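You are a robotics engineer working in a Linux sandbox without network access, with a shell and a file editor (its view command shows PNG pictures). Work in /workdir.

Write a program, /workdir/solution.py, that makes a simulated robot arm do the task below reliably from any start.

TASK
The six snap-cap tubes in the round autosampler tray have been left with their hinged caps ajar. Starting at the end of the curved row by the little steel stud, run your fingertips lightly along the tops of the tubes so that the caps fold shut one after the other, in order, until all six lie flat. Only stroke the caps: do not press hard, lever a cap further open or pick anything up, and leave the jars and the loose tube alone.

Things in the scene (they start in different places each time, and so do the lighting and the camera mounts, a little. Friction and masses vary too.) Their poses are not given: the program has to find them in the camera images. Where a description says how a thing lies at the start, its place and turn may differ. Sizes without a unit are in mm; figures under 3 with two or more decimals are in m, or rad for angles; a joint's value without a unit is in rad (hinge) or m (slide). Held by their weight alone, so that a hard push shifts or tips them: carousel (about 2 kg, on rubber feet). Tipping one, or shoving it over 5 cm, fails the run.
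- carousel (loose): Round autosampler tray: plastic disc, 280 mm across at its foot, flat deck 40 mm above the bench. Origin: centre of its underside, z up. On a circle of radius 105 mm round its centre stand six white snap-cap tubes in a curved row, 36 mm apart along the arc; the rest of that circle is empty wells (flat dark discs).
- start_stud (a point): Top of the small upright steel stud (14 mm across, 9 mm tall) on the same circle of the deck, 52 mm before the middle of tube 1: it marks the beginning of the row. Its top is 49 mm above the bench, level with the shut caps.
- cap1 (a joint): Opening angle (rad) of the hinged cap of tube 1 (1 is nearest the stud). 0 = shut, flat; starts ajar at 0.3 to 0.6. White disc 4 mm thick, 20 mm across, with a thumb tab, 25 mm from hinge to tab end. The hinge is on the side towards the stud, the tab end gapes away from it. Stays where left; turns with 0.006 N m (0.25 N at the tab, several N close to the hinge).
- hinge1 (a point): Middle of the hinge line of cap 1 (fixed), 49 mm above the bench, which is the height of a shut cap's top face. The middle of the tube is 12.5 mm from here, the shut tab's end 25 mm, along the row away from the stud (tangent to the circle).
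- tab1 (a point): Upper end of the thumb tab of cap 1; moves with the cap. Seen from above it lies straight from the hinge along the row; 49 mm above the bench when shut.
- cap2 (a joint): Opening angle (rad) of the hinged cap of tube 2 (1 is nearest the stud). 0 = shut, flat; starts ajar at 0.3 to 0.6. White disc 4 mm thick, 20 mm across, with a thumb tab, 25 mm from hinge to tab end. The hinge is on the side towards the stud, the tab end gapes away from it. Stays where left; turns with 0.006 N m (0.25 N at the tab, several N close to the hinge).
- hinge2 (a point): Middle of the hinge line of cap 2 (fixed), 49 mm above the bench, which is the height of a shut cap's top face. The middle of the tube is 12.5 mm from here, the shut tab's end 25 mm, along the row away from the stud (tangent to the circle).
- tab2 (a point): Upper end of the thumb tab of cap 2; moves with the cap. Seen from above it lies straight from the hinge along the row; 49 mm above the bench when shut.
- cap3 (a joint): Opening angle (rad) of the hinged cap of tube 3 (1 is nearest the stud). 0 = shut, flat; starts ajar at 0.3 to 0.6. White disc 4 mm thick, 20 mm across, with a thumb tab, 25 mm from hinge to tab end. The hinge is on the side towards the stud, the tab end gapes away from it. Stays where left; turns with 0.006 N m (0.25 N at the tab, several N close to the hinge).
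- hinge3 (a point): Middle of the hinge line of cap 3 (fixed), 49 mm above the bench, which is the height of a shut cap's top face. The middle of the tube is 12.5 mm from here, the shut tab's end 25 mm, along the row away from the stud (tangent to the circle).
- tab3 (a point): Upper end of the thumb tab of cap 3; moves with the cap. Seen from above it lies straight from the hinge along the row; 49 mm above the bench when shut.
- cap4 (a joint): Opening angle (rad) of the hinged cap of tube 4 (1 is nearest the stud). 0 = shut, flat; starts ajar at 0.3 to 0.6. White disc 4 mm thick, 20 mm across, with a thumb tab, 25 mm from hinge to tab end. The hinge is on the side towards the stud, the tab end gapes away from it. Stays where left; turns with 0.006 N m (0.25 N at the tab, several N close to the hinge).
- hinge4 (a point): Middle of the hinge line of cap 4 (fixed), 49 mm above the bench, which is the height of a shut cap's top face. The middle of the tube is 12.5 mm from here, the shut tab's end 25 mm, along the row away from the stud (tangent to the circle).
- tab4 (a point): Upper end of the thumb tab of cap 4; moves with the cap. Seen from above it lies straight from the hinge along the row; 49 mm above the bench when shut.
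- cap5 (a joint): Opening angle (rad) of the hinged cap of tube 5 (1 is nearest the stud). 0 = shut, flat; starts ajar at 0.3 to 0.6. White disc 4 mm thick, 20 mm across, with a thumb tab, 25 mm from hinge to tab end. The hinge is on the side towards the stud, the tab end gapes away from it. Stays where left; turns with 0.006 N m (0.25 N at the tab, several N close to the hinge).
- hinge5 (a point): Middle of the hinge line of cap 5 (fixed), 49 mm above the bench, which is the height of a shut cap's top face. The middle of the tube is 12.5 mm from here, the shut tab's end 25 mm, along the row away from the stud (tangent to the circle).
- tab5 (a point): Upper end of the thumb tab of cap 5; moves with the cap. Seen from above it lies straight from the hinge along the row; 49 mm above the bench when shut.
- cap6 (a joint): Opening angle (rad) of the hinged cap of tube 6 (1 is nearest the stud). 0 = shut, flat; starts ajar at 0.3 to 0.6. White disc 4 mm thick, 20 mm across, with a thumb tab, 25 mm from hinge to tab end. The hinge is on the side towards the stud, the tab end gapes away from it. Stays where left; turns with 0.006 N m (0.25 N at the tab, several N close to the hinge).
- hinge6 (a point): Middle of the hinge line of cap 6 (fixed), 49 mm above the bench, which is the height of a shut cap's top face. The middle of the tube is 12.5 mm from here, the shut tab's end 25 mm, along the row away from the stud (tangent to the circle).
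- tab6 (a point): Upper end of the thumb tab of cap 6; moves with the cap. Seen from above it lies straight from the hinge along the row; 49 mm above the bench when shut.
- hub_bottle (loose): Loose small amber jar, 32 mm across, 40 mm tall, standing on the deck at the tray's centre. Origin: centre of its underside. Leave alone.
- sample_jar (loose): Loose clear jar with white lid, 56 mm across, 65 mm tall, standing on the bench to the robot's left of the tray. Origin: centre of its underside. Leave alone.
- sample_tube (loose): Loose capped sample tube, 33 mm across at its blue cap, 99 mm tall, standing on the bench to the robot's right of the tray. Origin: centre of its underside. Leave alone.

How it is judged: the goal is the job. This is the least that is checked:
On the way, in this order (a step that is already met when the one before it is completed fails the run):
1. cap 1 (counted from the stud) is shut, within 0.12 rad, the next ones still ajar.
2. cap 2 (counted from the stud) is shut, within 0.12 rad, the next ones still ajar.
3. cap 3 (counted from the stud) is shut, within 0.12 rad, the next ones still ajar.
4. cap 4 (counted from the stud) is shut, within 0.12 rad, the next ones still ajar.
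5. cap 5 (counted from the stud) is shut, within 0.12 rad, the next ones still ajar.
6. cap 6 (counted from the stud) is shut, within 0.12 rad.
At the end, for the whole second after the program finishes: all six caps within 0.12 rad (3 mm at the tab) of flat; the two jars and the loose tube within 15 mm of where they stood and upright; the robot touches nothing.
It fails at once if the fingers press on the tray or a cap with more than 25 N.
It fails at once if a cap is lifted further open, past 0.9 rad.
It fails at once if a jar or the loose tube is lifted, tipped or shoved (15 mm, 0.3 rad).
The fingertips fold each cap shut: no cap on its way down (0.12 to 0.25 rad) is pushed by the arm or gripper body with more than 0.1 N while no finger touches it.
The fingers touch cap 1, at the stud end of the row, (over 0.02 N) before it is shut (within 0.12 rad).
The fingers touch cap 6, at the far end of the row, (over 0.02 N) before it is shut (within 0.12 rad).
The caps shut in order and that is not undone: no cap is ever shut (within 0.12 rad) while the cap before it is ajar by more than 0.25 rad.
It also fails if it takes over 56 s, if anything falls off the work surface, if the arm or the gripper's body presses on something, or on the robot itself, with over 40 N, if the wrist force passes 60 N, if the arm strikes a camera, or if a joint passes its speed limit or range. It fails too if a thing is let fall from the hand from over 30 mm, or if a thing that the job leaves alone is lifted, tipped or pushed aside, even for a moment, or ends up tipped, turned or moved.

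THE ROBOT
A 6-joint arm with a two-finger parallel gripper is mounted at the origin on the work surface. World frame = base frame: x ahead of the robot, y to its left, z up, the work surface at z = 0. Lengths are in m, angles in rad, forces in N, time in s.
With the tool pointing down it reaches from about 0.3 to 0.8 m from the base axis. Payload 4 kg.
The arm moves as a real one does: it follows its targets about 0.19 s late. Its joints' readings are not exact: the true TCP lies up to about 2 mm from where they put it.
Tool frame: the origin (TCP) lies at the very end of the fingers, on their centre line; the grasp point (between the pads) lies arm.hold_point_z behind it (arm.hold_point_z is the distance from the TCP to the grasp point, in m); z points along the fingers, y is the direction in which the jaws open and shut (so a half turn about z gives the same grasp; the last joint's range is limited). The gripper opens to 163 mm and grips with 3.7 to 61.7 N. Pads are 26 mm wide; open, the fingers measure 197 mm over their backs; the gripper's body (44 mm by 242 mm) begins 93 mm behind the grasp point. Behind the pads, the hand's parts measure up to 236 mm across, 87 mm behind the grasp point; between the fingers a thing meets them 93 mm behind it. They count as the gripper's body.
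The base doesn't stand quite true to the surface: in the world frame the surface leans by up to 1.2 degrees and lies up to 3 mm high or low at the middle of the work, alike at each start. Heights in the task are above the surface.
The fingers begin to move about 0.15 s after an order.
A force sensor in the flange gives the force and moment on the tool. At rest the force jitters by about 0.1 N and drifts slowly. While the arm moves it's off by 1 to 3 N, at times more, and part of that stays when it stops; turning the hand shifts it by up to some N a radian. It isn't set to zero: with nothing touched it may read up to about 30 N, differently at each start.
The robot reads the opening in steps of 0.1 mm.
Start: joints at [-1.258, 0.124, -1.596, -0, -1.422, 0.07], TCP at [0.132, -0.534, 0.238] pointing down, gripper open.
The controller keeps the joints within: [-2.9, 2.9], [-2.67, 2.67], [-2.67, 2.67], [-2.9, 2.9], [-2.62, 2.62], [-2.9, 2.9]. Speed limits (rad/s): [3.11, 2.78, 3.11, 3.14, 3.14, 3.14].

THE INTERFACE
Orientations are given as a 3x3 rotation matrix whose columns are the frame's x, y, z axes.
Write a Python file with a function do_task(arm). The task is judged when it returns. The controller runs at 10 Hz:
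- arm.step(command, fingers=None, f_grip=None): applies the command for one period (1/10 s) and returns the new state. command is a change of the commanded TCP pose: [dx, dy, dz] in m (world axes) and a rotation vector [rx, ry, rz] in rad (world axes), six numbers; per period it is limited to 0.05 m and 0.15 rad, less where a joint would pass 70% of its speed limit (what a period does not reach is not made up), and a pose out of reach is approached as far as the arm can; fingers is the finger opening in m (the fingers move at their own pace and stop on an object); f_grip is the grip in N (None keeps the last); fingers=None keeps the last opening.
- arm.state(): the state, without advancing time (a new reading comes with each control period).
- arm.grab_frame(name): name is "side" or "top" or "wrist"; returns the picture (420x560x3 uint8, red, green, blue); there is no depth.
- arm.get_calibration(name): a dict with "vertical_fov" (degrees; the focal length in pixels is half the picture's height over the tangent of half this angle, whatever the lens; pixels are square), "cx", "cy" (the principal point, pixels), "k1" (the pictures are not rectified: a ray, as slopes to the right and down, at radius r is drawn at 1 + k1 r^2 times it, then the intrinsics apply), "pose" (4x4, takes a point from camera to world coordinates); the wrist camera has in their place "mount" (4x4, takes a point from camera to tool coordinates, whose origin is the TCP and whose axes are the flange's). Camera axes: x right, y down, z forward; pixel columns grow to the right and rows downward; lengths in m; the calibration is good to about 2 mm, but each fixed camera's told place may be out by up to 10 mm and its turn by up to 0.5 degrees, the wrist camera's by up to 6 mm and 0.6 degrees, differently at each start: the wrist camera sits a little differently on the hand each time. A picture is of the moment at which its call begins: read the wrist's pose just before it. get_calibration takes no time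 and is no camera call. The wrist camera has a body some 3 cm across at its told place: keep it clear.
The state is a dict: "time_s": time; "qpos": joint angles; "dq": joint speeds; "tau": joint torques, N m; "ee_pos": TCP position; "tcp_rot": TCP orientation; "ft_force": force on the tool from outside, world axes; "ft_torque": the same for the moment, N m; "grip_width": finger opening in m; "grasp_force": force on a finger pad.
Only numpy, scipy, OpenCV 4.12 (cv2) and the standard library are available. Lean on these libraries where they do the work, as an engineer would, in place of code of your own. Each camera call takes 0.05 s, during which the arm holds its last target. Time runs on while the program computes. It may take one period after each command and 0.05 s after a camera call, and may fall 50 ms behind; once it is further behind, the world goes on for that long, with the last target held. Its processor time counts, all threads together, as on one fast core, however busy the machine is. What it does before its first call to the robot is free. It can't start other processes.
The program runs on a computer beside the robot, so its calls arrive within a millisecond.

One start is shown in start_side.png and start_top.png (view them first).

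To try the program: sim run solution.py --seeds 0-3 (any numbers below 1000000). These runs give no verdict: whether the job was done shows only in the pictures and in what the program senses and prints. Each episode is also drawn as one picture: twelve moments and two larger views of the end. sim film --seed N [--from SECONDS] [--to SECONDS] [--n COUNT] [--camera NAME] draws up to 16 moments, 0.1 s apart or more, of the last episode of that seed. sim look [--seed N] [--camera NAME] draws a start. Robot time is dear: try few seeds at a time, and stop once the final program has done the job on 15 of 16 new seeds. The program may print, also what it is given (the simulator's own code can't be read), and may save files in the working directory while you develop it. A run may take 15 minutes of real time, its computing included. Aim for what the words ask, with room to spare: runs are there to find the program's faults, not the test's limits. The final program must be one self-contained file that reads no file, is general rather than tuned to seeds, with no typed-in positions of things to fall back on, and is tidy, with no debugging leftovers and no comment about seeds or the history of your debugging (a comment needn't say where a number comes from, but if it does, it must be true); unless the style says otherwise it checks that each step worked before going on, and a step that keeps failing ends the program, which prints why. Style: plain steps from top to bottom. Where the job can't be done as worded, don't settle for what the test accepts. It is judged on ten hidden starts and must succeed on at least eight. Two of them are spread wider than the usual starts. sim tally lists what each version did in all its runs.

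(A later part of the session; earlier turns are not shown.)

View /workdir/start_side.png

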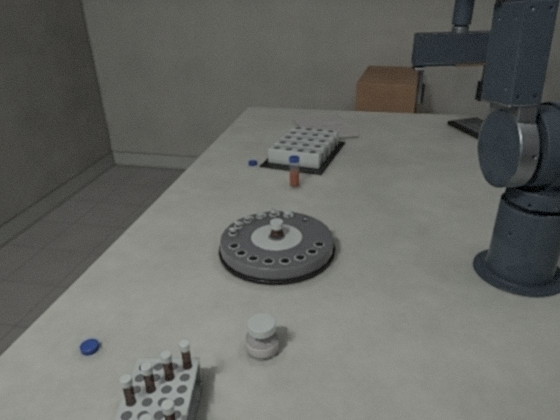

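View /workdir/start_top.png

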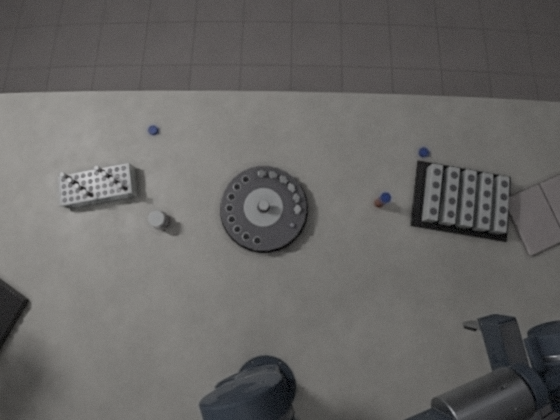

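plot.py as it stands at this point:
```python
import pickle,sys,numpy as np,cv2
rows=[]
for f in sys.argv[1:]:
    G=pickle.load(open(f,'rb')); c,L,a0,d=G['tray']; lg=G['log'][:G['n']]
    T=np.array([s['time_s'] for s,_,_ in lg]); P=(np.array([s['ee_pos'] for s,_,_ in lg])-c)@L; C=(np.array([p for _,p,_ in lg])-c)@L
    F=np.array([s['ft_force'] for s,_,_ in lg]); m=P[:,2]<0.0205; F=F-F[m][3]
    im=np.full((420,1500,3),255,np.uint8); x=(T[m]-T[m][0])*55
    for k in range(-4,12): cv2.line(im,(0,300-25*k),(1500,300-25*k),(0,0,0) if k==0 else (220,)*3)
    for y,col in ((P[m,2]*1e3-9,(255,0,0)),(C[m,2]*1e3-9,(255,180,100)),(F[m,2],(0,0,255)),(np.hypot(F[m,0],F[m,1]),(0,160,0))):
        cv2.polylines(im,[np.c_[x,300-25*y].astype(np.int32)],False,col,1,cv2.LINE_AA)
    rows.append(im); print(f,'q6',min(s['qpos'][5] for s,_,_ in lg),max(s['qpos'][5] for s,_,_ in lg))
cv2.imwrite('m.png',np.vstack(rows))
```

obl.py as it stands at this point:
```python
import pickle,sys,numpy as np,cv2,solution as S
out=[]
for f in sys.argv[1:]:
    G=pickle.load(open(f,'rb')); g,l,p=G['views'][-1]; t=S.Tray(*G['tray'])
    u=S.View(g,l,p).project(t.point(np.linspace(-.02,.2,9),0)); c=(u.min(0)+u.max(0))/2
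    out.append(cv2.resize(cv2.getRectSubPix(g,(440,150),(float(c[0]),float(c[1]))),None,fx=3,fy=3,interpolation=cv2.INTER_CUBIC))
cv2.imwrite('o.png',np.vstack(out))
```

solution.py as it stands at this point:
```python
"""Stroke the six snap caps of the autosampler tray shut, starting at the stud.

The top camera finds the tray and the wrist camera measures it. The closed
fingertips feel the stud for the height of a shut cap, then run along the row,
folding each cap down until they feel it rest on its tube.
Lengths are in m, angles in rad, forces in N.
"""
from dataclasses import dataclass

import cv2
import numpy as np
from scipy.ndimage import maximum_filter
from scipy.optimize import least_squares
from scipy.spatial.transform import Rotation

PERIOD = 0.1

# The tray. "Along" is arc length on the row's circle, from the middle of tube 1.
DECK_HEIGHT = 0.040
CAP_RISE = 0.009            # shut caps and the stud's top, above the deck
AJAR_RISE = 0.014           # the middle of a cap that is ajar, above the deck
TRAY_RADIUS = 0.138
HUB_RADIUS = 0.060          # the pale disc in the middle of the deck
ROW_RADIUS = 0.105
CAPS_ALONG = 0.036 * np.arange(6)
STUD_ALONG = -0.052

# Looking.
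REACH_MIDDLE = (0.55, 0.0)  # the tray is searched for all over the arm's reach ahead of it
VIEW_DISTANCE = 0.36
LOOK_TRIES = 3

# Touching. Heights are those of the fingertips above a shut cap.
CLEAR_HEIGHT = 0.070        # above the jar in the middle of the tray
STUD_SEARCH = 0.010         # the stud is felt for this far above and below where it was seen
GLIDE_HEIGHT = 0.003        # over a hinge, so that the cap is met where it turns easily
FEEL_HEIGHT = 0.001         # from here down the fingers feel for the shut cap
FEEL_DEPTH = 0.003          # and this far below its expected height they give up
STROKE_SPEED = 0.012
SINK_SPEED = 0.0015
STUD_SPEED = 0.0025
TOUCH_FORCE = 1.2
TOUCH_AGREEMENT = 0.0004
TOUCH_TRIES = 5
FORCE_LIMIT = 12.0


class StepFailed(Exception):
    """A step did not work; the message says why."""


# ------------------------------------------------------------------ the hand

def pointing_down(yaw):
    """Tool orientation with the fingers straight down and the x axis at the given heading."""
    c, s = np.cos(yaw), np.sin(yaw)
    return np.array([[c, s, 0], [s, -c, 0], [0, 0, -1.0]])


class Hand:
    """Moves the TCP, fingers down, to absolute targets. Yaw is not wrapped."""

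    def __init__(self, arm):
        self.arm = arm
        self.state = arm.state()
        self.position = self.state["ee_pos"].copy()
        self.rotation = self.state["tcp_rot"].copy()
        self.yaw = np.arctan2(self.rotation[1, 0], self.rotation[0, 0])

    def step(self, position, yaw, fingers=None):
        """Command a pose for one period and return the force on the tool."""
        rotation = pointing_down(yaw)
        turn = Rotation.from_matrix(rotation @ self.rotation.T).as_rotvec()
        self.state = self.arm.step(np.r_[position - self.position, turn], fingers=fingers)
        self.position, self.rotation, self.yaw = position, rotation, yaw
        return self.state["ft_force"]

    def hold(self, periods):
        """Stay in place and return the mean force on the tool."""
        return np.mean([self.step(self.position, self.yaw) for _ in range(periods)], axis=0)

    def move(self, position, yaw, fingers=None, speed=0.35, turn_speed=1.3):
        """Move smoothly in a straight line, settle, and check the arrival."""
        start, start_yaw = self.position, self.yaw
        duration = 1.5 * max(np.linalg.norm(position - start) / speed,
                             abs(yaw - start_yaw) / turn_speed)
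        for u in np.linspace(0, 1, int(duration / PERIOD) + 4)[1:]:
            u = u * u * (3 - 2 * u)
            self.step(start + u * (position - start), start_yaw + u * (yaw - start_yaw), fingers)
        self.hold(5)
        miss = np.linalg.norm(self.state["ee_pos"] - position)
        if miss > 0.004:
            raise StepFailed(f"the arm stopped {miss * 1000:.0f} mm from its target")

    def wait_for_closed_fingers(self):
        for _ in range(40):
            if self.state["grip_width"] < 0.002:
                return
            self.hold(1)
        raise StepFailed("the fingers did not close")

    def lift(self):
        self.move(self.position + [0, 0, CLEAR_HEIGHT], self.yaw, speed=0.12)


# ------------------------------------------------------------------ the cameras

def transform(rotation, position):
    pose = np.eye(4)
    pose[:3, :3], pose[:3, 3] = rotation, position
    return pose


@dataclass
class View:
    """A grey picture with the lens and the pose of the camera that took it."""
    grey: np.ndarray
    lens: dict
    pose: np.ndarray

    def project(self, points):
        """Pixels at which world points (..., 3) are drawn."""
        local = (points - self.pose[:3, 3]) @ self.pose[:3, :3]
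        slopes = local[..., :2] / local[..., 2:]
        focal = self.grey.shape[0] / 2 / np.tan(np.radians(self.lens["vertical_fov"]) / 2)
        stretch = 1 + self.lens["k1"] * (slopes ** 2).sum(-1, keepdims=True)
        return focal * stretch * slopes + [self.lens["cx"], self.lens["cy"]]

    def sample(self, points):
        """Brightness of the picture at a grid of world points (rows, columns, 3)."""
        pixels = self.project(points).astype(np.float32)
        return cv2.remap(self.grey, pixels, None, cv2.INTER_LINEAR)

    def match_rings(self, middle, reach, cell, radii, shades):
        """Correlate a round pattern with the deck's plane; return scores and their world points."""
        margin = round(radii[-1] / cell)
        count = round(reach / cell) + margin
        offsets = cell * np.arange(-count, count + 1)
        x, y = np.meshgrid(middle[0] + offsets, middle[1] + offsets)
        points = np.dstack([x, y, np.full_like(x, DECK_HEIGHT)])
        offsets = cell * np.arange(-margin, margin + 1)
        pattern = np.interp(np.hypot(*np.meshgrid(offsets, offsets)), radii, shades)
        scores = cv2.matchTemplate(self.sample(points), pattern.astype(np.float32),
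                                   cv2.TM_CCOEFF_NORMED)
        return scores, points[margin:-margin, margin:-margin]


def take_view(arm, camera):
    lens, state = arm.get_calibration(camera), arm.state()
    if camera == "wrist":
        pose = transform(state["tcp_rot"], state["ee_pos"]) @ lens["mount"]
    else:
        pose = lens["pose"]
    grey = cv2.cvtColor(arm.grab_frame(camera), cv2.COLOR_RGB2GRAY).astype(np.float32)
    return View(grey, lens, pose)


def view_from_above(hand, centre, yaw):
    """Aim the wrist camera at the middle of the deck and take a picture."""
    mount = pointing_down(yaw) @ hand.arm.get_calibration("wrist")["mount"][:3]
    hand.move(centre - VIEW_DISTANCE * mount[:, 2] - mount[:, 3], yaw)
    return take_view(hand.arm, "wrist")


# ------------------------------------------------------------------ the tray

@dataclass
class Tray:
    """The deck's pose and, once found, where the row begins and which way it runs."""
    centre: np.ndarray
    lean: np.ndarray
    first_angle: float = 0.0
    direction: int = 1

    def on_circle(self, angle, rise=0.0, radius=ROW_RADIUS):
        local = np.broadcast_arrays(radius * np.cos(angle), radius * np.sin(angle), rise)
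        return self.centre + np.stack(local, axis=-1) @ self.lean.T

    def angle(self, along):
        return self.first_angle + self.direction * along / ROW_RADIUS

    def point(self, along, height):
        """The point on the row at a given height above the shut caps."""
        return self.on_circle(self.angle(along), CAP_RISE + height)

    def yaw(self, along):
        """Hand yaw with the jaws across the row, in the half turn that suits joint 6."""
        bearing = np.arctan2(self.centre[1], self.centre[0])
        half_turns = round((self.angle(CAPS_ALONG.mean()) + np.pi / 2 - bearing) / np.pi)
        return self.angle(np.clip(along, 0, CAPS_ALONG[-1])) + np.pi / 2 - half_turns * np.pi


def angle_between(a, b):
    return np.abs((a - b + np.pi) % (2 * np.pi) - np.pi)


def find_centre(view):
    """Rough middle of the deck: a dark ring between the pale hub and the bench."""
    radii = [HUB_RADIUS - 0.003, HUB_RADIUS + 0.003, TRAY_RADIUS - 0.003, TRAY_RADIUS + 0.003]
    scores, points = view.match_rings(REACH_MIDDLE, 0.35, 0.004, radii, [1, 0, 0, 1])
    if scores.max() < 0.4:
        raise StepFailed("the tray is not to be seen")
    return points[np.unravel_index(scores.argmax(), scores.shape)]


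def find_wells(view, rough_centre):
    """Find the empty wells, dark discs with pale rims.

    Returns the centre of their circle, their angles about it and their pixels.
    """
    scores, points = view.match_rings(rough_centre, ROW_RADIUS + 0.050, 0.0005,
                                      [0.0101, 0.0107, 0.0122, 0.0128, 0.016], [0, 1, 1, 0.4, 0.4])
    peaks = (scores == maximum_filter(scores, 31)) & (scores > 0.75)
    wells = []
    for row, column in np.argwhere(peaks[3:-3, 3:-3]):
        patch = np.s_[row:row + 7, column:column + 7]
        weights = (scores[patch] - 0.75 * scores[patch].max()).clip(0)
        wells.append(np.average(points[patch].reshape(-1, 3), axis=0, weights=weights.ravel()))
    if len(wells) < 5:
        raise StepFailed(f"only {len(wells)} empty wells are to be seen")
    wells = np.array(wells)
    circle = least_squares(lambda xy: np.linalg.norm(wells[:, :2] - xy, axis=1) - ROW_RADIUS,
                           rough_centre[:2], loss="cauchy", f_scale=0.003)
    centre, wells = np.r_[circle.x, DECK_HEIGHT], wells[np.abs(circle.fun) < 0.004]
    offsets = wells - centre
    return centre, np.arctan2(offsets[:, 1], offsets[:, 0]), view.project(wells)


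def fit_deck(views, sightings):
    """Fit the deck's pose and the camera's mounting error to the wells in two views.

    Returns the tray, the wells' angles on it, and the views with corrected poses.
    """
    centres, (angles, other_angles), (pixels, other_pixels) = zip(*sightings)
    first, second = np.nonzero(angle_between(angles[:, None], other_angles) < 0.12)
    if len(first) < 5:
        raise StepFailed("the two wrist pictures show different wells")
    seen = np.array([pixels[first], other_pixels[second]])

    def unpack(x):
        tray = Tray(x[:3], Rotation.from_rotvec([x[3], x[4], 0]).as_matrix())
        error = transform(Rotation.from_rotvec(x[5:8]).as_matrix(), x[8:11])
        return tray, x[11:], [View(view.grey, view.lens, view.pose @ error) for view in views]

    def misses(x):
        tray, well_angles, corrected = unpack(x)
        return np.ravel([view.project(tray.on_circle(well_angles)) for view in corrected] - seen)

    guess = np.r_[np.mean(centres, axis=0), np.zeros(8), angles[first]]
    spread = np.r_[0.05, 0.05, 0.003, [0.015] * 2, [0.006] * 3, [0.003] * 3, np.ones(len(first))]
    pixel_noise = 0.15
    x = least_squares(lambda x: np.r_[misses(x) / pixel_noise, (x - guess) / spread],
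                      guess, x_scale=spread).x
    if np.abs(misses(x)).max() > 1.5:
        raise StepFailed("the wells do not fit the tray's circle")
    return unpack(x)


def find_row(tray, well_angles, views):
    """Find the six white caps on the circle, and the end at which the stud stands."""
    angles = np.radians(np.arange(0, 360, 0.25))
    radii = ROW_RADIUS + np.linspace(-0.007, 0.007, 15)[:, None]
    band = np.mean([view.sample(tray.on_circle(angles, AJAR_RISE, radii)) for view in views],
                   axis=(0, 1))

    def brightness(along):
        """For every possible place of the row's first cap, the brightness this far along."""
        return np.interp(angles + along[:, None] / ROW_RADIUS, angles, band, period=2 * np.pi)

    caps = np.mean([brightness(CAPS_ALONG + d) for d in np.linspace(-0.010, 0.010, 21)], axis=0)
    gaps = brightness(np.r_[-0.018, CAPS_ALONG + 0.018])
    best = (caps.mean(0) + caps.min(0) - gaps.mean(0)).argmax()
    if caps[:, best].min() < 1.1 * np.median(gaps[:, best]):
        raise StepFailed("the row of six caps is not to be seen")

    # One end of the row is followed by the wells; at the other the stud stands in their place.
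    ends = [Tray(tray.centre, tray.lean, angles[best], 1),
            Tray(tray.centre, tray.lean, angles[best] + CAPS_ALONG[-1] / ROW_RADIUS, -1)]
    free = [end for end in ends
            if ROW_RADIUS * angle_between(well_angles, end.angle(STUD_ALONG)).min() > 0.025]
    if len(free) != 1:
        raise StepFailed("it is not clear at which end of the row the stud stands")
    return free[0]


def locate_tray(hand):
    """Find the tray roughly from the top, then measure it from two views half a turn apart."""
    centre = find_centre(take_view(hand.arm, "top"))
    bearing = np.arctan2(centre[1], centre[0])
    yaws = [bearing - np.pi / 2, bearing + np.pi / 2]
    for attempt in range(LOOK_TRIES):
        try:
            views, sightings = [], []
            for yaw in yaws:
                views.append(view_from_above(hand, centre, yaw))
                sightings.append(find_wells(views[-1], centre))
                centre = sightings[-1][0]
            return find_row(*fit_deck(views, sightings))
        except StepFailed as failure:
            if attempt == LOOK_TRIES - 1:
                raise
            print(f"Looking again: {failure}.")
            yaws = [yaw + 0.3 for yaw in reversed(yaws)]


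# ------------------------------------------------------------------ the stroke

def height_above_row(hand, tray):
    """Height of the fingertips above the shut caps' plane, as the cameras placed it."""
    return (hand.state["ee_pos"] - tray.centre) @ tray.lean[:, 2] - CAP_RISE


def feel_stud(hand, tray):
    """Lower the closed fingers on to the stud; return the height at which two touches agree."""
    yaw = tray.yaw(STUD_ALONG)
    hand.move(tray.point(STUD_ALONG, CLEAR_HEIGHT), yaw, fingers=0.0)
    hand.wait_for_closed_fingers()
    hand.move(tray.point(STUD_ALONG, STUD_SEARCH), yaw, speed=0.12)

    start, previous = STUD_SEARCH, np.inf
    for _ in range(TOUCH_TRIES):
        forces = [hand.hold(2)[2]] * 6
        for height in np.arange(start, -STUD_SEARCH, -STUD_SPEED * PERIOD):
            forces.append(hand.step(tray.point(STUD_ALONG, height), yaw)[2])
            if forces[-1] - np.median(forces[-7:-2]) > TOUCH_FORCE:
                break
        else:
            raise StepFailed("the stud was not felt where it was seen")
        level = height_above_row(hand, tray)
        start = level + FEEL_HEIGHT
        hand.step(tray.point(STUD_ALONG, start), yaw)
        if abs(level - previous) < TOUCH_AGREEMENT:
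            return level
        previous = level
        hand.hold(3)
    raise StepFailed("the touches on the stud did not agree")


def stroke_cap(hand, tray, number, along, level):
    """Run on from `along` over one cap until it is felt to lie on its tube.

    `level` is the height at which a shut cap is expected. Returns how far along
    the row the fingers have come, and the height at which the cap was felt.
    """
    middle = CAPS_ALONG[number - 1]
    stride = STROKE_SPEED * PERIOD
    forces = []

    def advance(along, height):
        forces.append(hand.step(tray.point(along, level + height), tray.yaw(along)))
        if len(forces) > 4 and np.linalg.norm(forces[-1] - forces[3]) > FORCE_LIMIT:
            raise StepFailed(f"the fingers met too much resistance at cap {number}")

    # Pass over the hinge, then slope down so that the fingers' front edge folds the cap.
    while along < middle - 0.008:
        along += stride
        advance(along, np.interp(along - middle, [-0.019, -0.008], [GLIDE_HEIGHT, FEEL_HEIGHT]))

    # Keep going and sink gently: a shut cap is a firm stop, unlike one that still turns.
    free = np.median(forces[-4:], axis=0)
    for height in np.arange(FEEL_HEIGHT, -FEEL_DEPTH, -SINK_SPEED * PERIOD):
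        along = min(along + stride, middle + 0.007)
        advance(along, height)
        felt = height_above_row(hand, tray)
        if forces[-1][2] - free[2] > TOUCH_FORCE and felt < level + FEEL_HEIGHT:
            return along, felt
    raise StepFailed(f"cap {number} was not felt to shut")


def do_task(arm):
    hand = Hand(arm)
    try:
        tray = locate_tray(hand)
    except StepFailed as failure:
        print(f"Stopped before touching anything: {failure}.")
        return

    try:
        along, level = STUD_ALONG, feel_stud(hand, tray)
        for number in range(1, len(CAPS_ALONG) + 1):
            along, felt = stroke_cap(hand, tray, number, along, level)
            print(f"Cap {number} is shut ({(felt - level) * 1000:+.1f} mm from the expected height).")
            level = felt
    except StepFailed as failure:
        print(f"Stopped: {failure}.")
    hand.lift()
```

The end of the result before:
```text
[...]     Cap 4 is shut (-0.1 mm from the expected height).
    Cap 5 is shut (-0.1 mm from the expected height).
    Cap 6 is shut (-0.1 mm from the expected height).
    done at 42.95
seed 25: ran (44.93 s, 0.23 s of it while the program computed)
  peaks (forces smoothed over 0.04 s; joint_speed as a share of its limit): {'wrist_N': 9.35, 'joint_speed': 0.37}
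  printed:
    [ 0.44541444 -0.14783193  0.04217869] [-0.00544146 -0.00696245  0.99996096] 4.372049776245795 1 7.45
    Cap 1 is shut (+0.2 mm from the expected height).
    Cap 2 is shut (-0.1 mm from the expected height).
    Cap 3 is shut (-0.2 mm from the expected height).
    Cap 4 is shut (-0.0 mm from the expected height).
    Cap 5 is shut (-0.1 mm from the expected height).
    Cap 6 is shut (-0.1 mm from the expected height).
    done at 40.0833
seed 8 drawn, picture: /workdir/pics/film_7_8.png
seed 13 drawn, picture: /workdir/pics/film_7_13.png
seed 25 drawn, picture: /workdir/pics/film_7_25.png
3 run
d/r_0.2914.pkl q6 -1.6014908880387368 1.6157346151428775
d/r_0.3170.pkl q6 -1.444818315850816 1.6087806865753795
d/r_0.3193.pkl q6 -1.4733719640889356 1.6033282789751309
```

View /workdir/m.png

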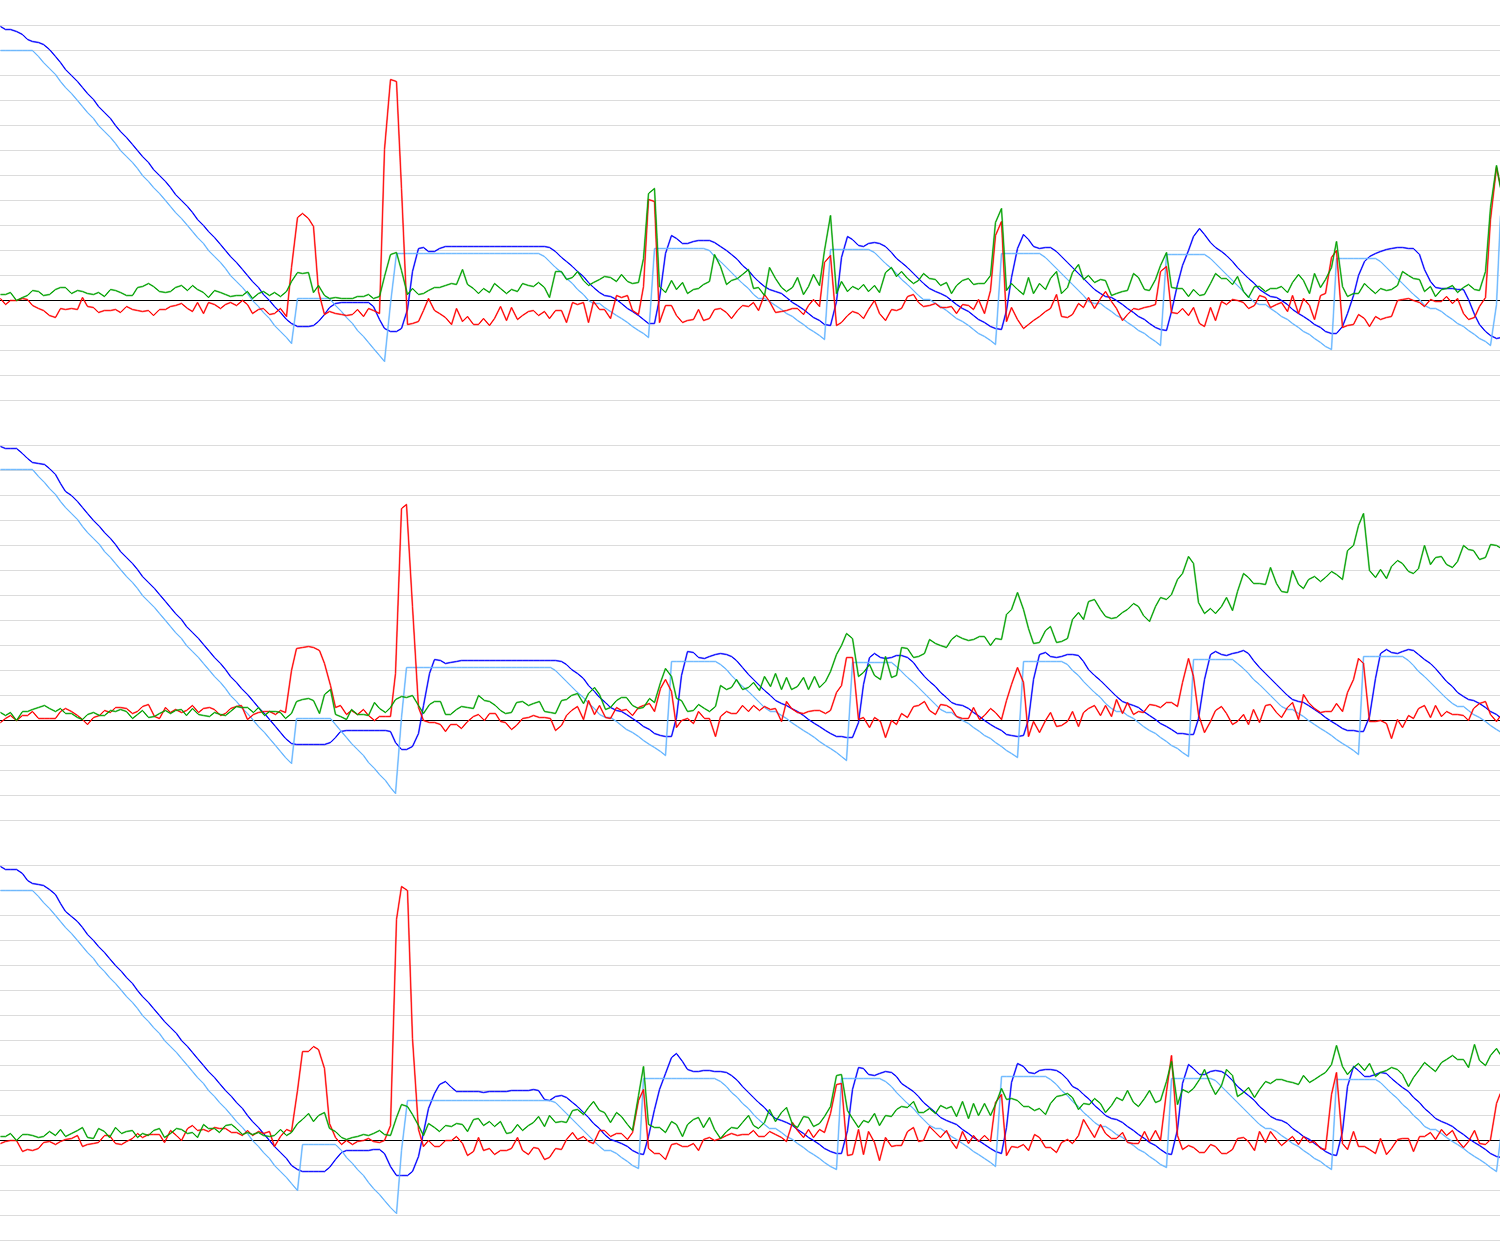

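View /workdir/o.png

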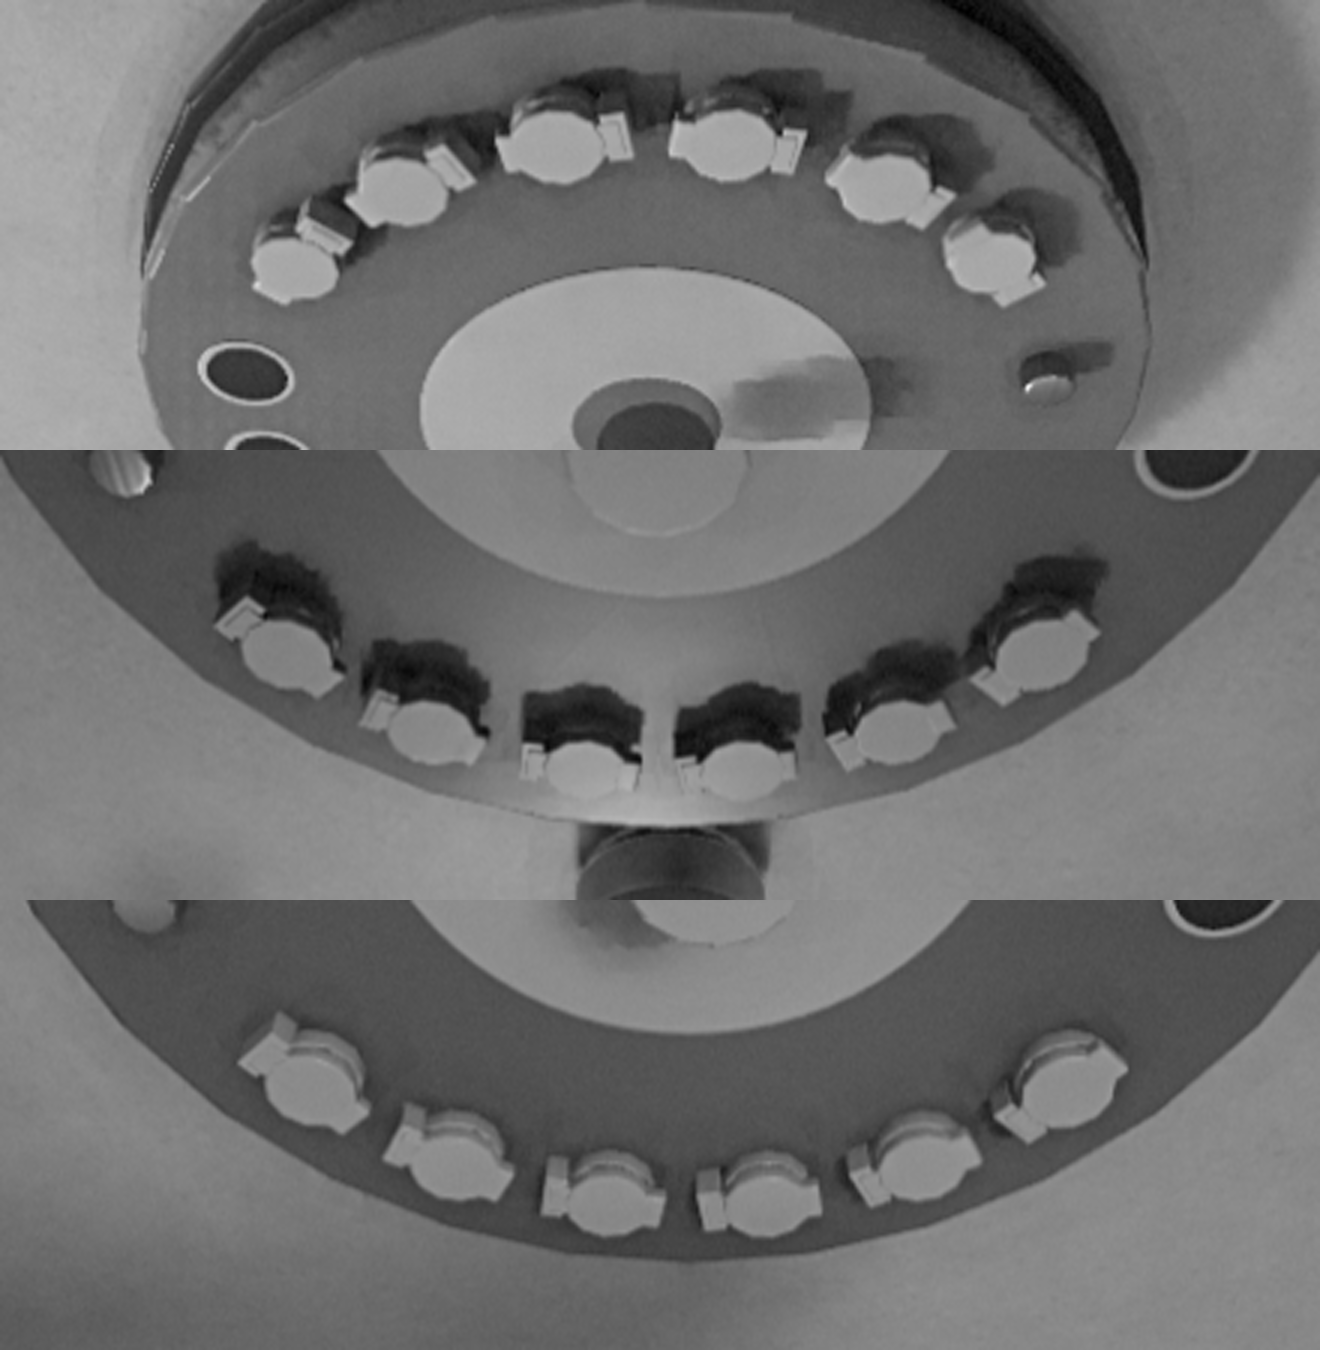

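```bash
cd /workdir; python3 - <<'E'
s=open('solution.py').read()
a=s.index('    start, previous = STUD_SEARCH'); b=s.index('def stroke_cap')
s=s[:a]+'''    start = STUD_SEARCH
    for _ in range(TOUCH_TRIES):
        forces = [hand.hold(2)[2]] * 6
        for height in np.arange(start, -STUD_SEARCH, -STUD_SPEED * PERIOD):
            forces.append(hand.step(tray.point(STUD_ALONG, height), yaw)[2])
            if forces[-1] - np.median(forces[-7:-2]) > TOUCH_FORCE:
                break
        else:
            raise StepFailed("the stud was not felt where it was seen")

        # A real touch, unlike sensor noise, lasts while the arm rests and ends when it rises.
        level = height_above_row(hand, tray)
        start = level + GLIDE_HEIGHT
        hand.step(tray.point(STUD_ALONG, level), yaw)
        pressed = hand.hold(2)[2]
        hand.step(tray.point(STUD_ALONG, start), yaw)
        hand.hold(4)
        if pressed - hand.hold(2)[2] > TOUCH_FORCE / 2:
            return level
    raise StepFailed("no touch on the stud could be confirmed")


'''+s[b:]
s=s.replace("return the height at which two touches agree.","return the height at which they touch.")
s=s.replace('''TOUCH_FORCE = 1.2
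TOUCH_AGREEMENT = 0.0004
TOUCH_TRIES = 5
''','''TOUCH_FORCE = 1.4
TOUCH_TRIES = 3
''')
s=s.replace('''        if forces[-1][2] - free[2] > TOUCH_FORCE and felt < level + FEEL_HEIGHT:
''','''        needed = TOUCH_FORCE if felt < level + FEEL_HEIGHT else 2 * TOUCH_FORCE
        if forces[-1][2] - free[2] > needed:
''')
s=s.replace('''unlike one that still turns.
''','''unlike one that still turns.
    # A stop that comes higher than expected has to be firmer to be believed.
''')
open('solution.py','w').write(s)
E
cat > marg.py <<'E'
import pickle,sys,numpy as np,cv2
src=open('solution.py').read()
src=src.replace("    if caps[:, best].min() <","    sc=caps.mean(0)+caps.min(0)-gaps.mean(0); print(' contrast %.2f'%(caps[:,best].min()/np.median(gaps[:,best])),'best %.0f rival %.0f'%(sc[best],sc[angle_between(angles,angles[best])>.17].max()),end='')\n    if caps[:, best].min() <")
src=src.replace("    if np.abs(misses(x)).max()","    print(' miss %.2f n %d'%(np.abs(misses(x)).max(),len(first)),end='')\n    if np.abs(misses(x)).max()")
src=src.replace("    wells = []\n","    wells = []; print(' wells %.2f'%scores[peaks].min(),end='')\n")
src=src.replace("    if scores.max() < 0.4","    print(' top %.2f'%scores.max(),end='')\n    if scores.max() < 0.4")
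exec(src)
ims=[]
for f in sys.argv[1:]:
    G=pickle.load(open(f,'rb')); V=[View(g.astype(np.float32),l,p) for g,l,p in G['views']]
    c=find_centre(V[0]); s=[find_wells(v,c) for v in V[1:3]]
    t,a,cv=fit_deck(V[1:3],s); r=find_row(t,a,cv); print(' toperr',((c-r.centre)[:2]*1e3).round(0),'well0 %.1f'%(((a-r.first_angle)%(2*np.pi)).min()*105))
    ims.append(np.hstack([G['views'][1][0],G['views'][2][0]]))
cv2.imwrite('v.png',np.vstack(ims))
E
python3 marg.py d/r_*.pkl; mkdir -p old; mv d/r_* old/
cat solution.py tail.py > dev.py; sim run dev.py --seeds 14,23,24; python3 plot.py d/r_*.pkl;python3 obl.py d/r_*.pkl; python3 marg.py d/r_*.pkl
```

View /workdir/m.png

View /workdir/o.png

View /workdir/v.png

```text
 top 0.69 wells 0.94 wells 0.94 miss 0.06 n 8 contrast 1.73 best 173 rival 154 toperr [-15.  -0.] well0 232.2
 top 0.66 wells 0.94 wells 0.93 miss 0.06 n 8 contrast 1.40 best 180 rival 148 toperr [ -3. -10.] well0 232.2
 top 0.62 wells 0.86 wells 0.91 miss 0.05 n 8 contrast 1.71 best 180 rival 146 toperr [3. 0.] well0 232.6
seed 14: ran (45.2 s)
  peaks (forces smoothed over 0.04 s; joint_speed as a share of its limit): {'wrist_N': 4.92, 'joint_speed': 0.39}
  printed:
    [0.63496457 0.08713439 0.04313024] [-0.00345666 -0.00940495  0.9999498 ] 1.7540558982543013 1 8.6
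    Cap 1 is shut (+0.3 mm from the expected height).
    Cap 2 is shut (+0.1 mm from the expected height).
    Cap 3 is shut (+0.2 mm from the expected height).
    Cap 4 is shut (+0.2 mm from the expected height).
    Cap 5 is shut (+0.2 mm from the expected height).
    Cap 6 is shut (+0.1 mm from the expected height).
    done at 40.35
seed 23: ran (47.6 s)
  peaks (forces smoothed over 0.04 s; joint_speed as a share of its limit): {'wrist_N': 4.61, 'joint_speed': 0.39}
  printed:
    [0.65215588 0.13442323 0.04473545] [-0.00473721 -0.00934705  0.99994509] 3.2114058236695664 1 8.8
    Cap 1 is shut (+0.5 mm from the expected height).
    Cap 2 is shut (+0.2 mm from the expected height).
    Cap 3 is shut (+0.0 mm from the expected height).
    Cap 4 is shut (+0.0 mm from the expected height).
    Cap 5 is shut (-0.0 mm from the expected height).
    Cap 6 is shut (-0.0 mm from the expected height).
    done at 42.75
seed 24: ran (47.4 s)
  peaks (forces smoothed over 0.04 s; joint_speed as a share of its limit): {'wrist_N': 6.8, 'joint_speed': 0.38}
  printed:
    [ 0.45409285 -0.02656631  0.04127567] [-0.00684277 -0.00889275  0.99993705] 5.397430711792464 1 7.8
    Cap 1 is shut (-0.1 mm from the expected height).
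    Cap 2 is shut (-0.2 mm from the expected height).
    Cap 3 is shut (-0.2 mm from the expected height).
    Cap 4 is shut (+0.1 mm from the expected height).
    Cap 5 is shut (-0.2 mm from the expected height).
    Cap 6 is shut (+0.1 mm from the expected height).
    done at 42.55
seed 14 drawn, picture: /workdir/pics/film_10_14.png
seed 23 drawn, picture: /workdir/pics/film_10_23.png
seed 24 drawn, picture: /workdir/pics/film_10_24.png
3 run
d/r_0.3052.pkl q6 -1.4773374592074202 2.322779785410188
d/r_0.3072.pkl q6 -1.4548404711990353 1.876640895830826
d/r_0.3157.pkl q6 -1.7399389770987284 1.6031507375894385
 top 0.74 wells 0.94 wells 0.96 miss 0.05 n 8 contrast 2.01 best 186 rival 155 toperr [-12.  11.] well0 232.2
 top 0.59 wells 0.83 wells 0.90 miss 0.10 n 8 contrast 2.11 best 221 rival 173 toperr [ -6. -14.] well0 235.8
 top 0.65 wells 0.93 wells 0.95 miss 0.08 n 8 contrast 2.09 best 224 rival 174 toperr [-9.  5.] well0 235.2
```

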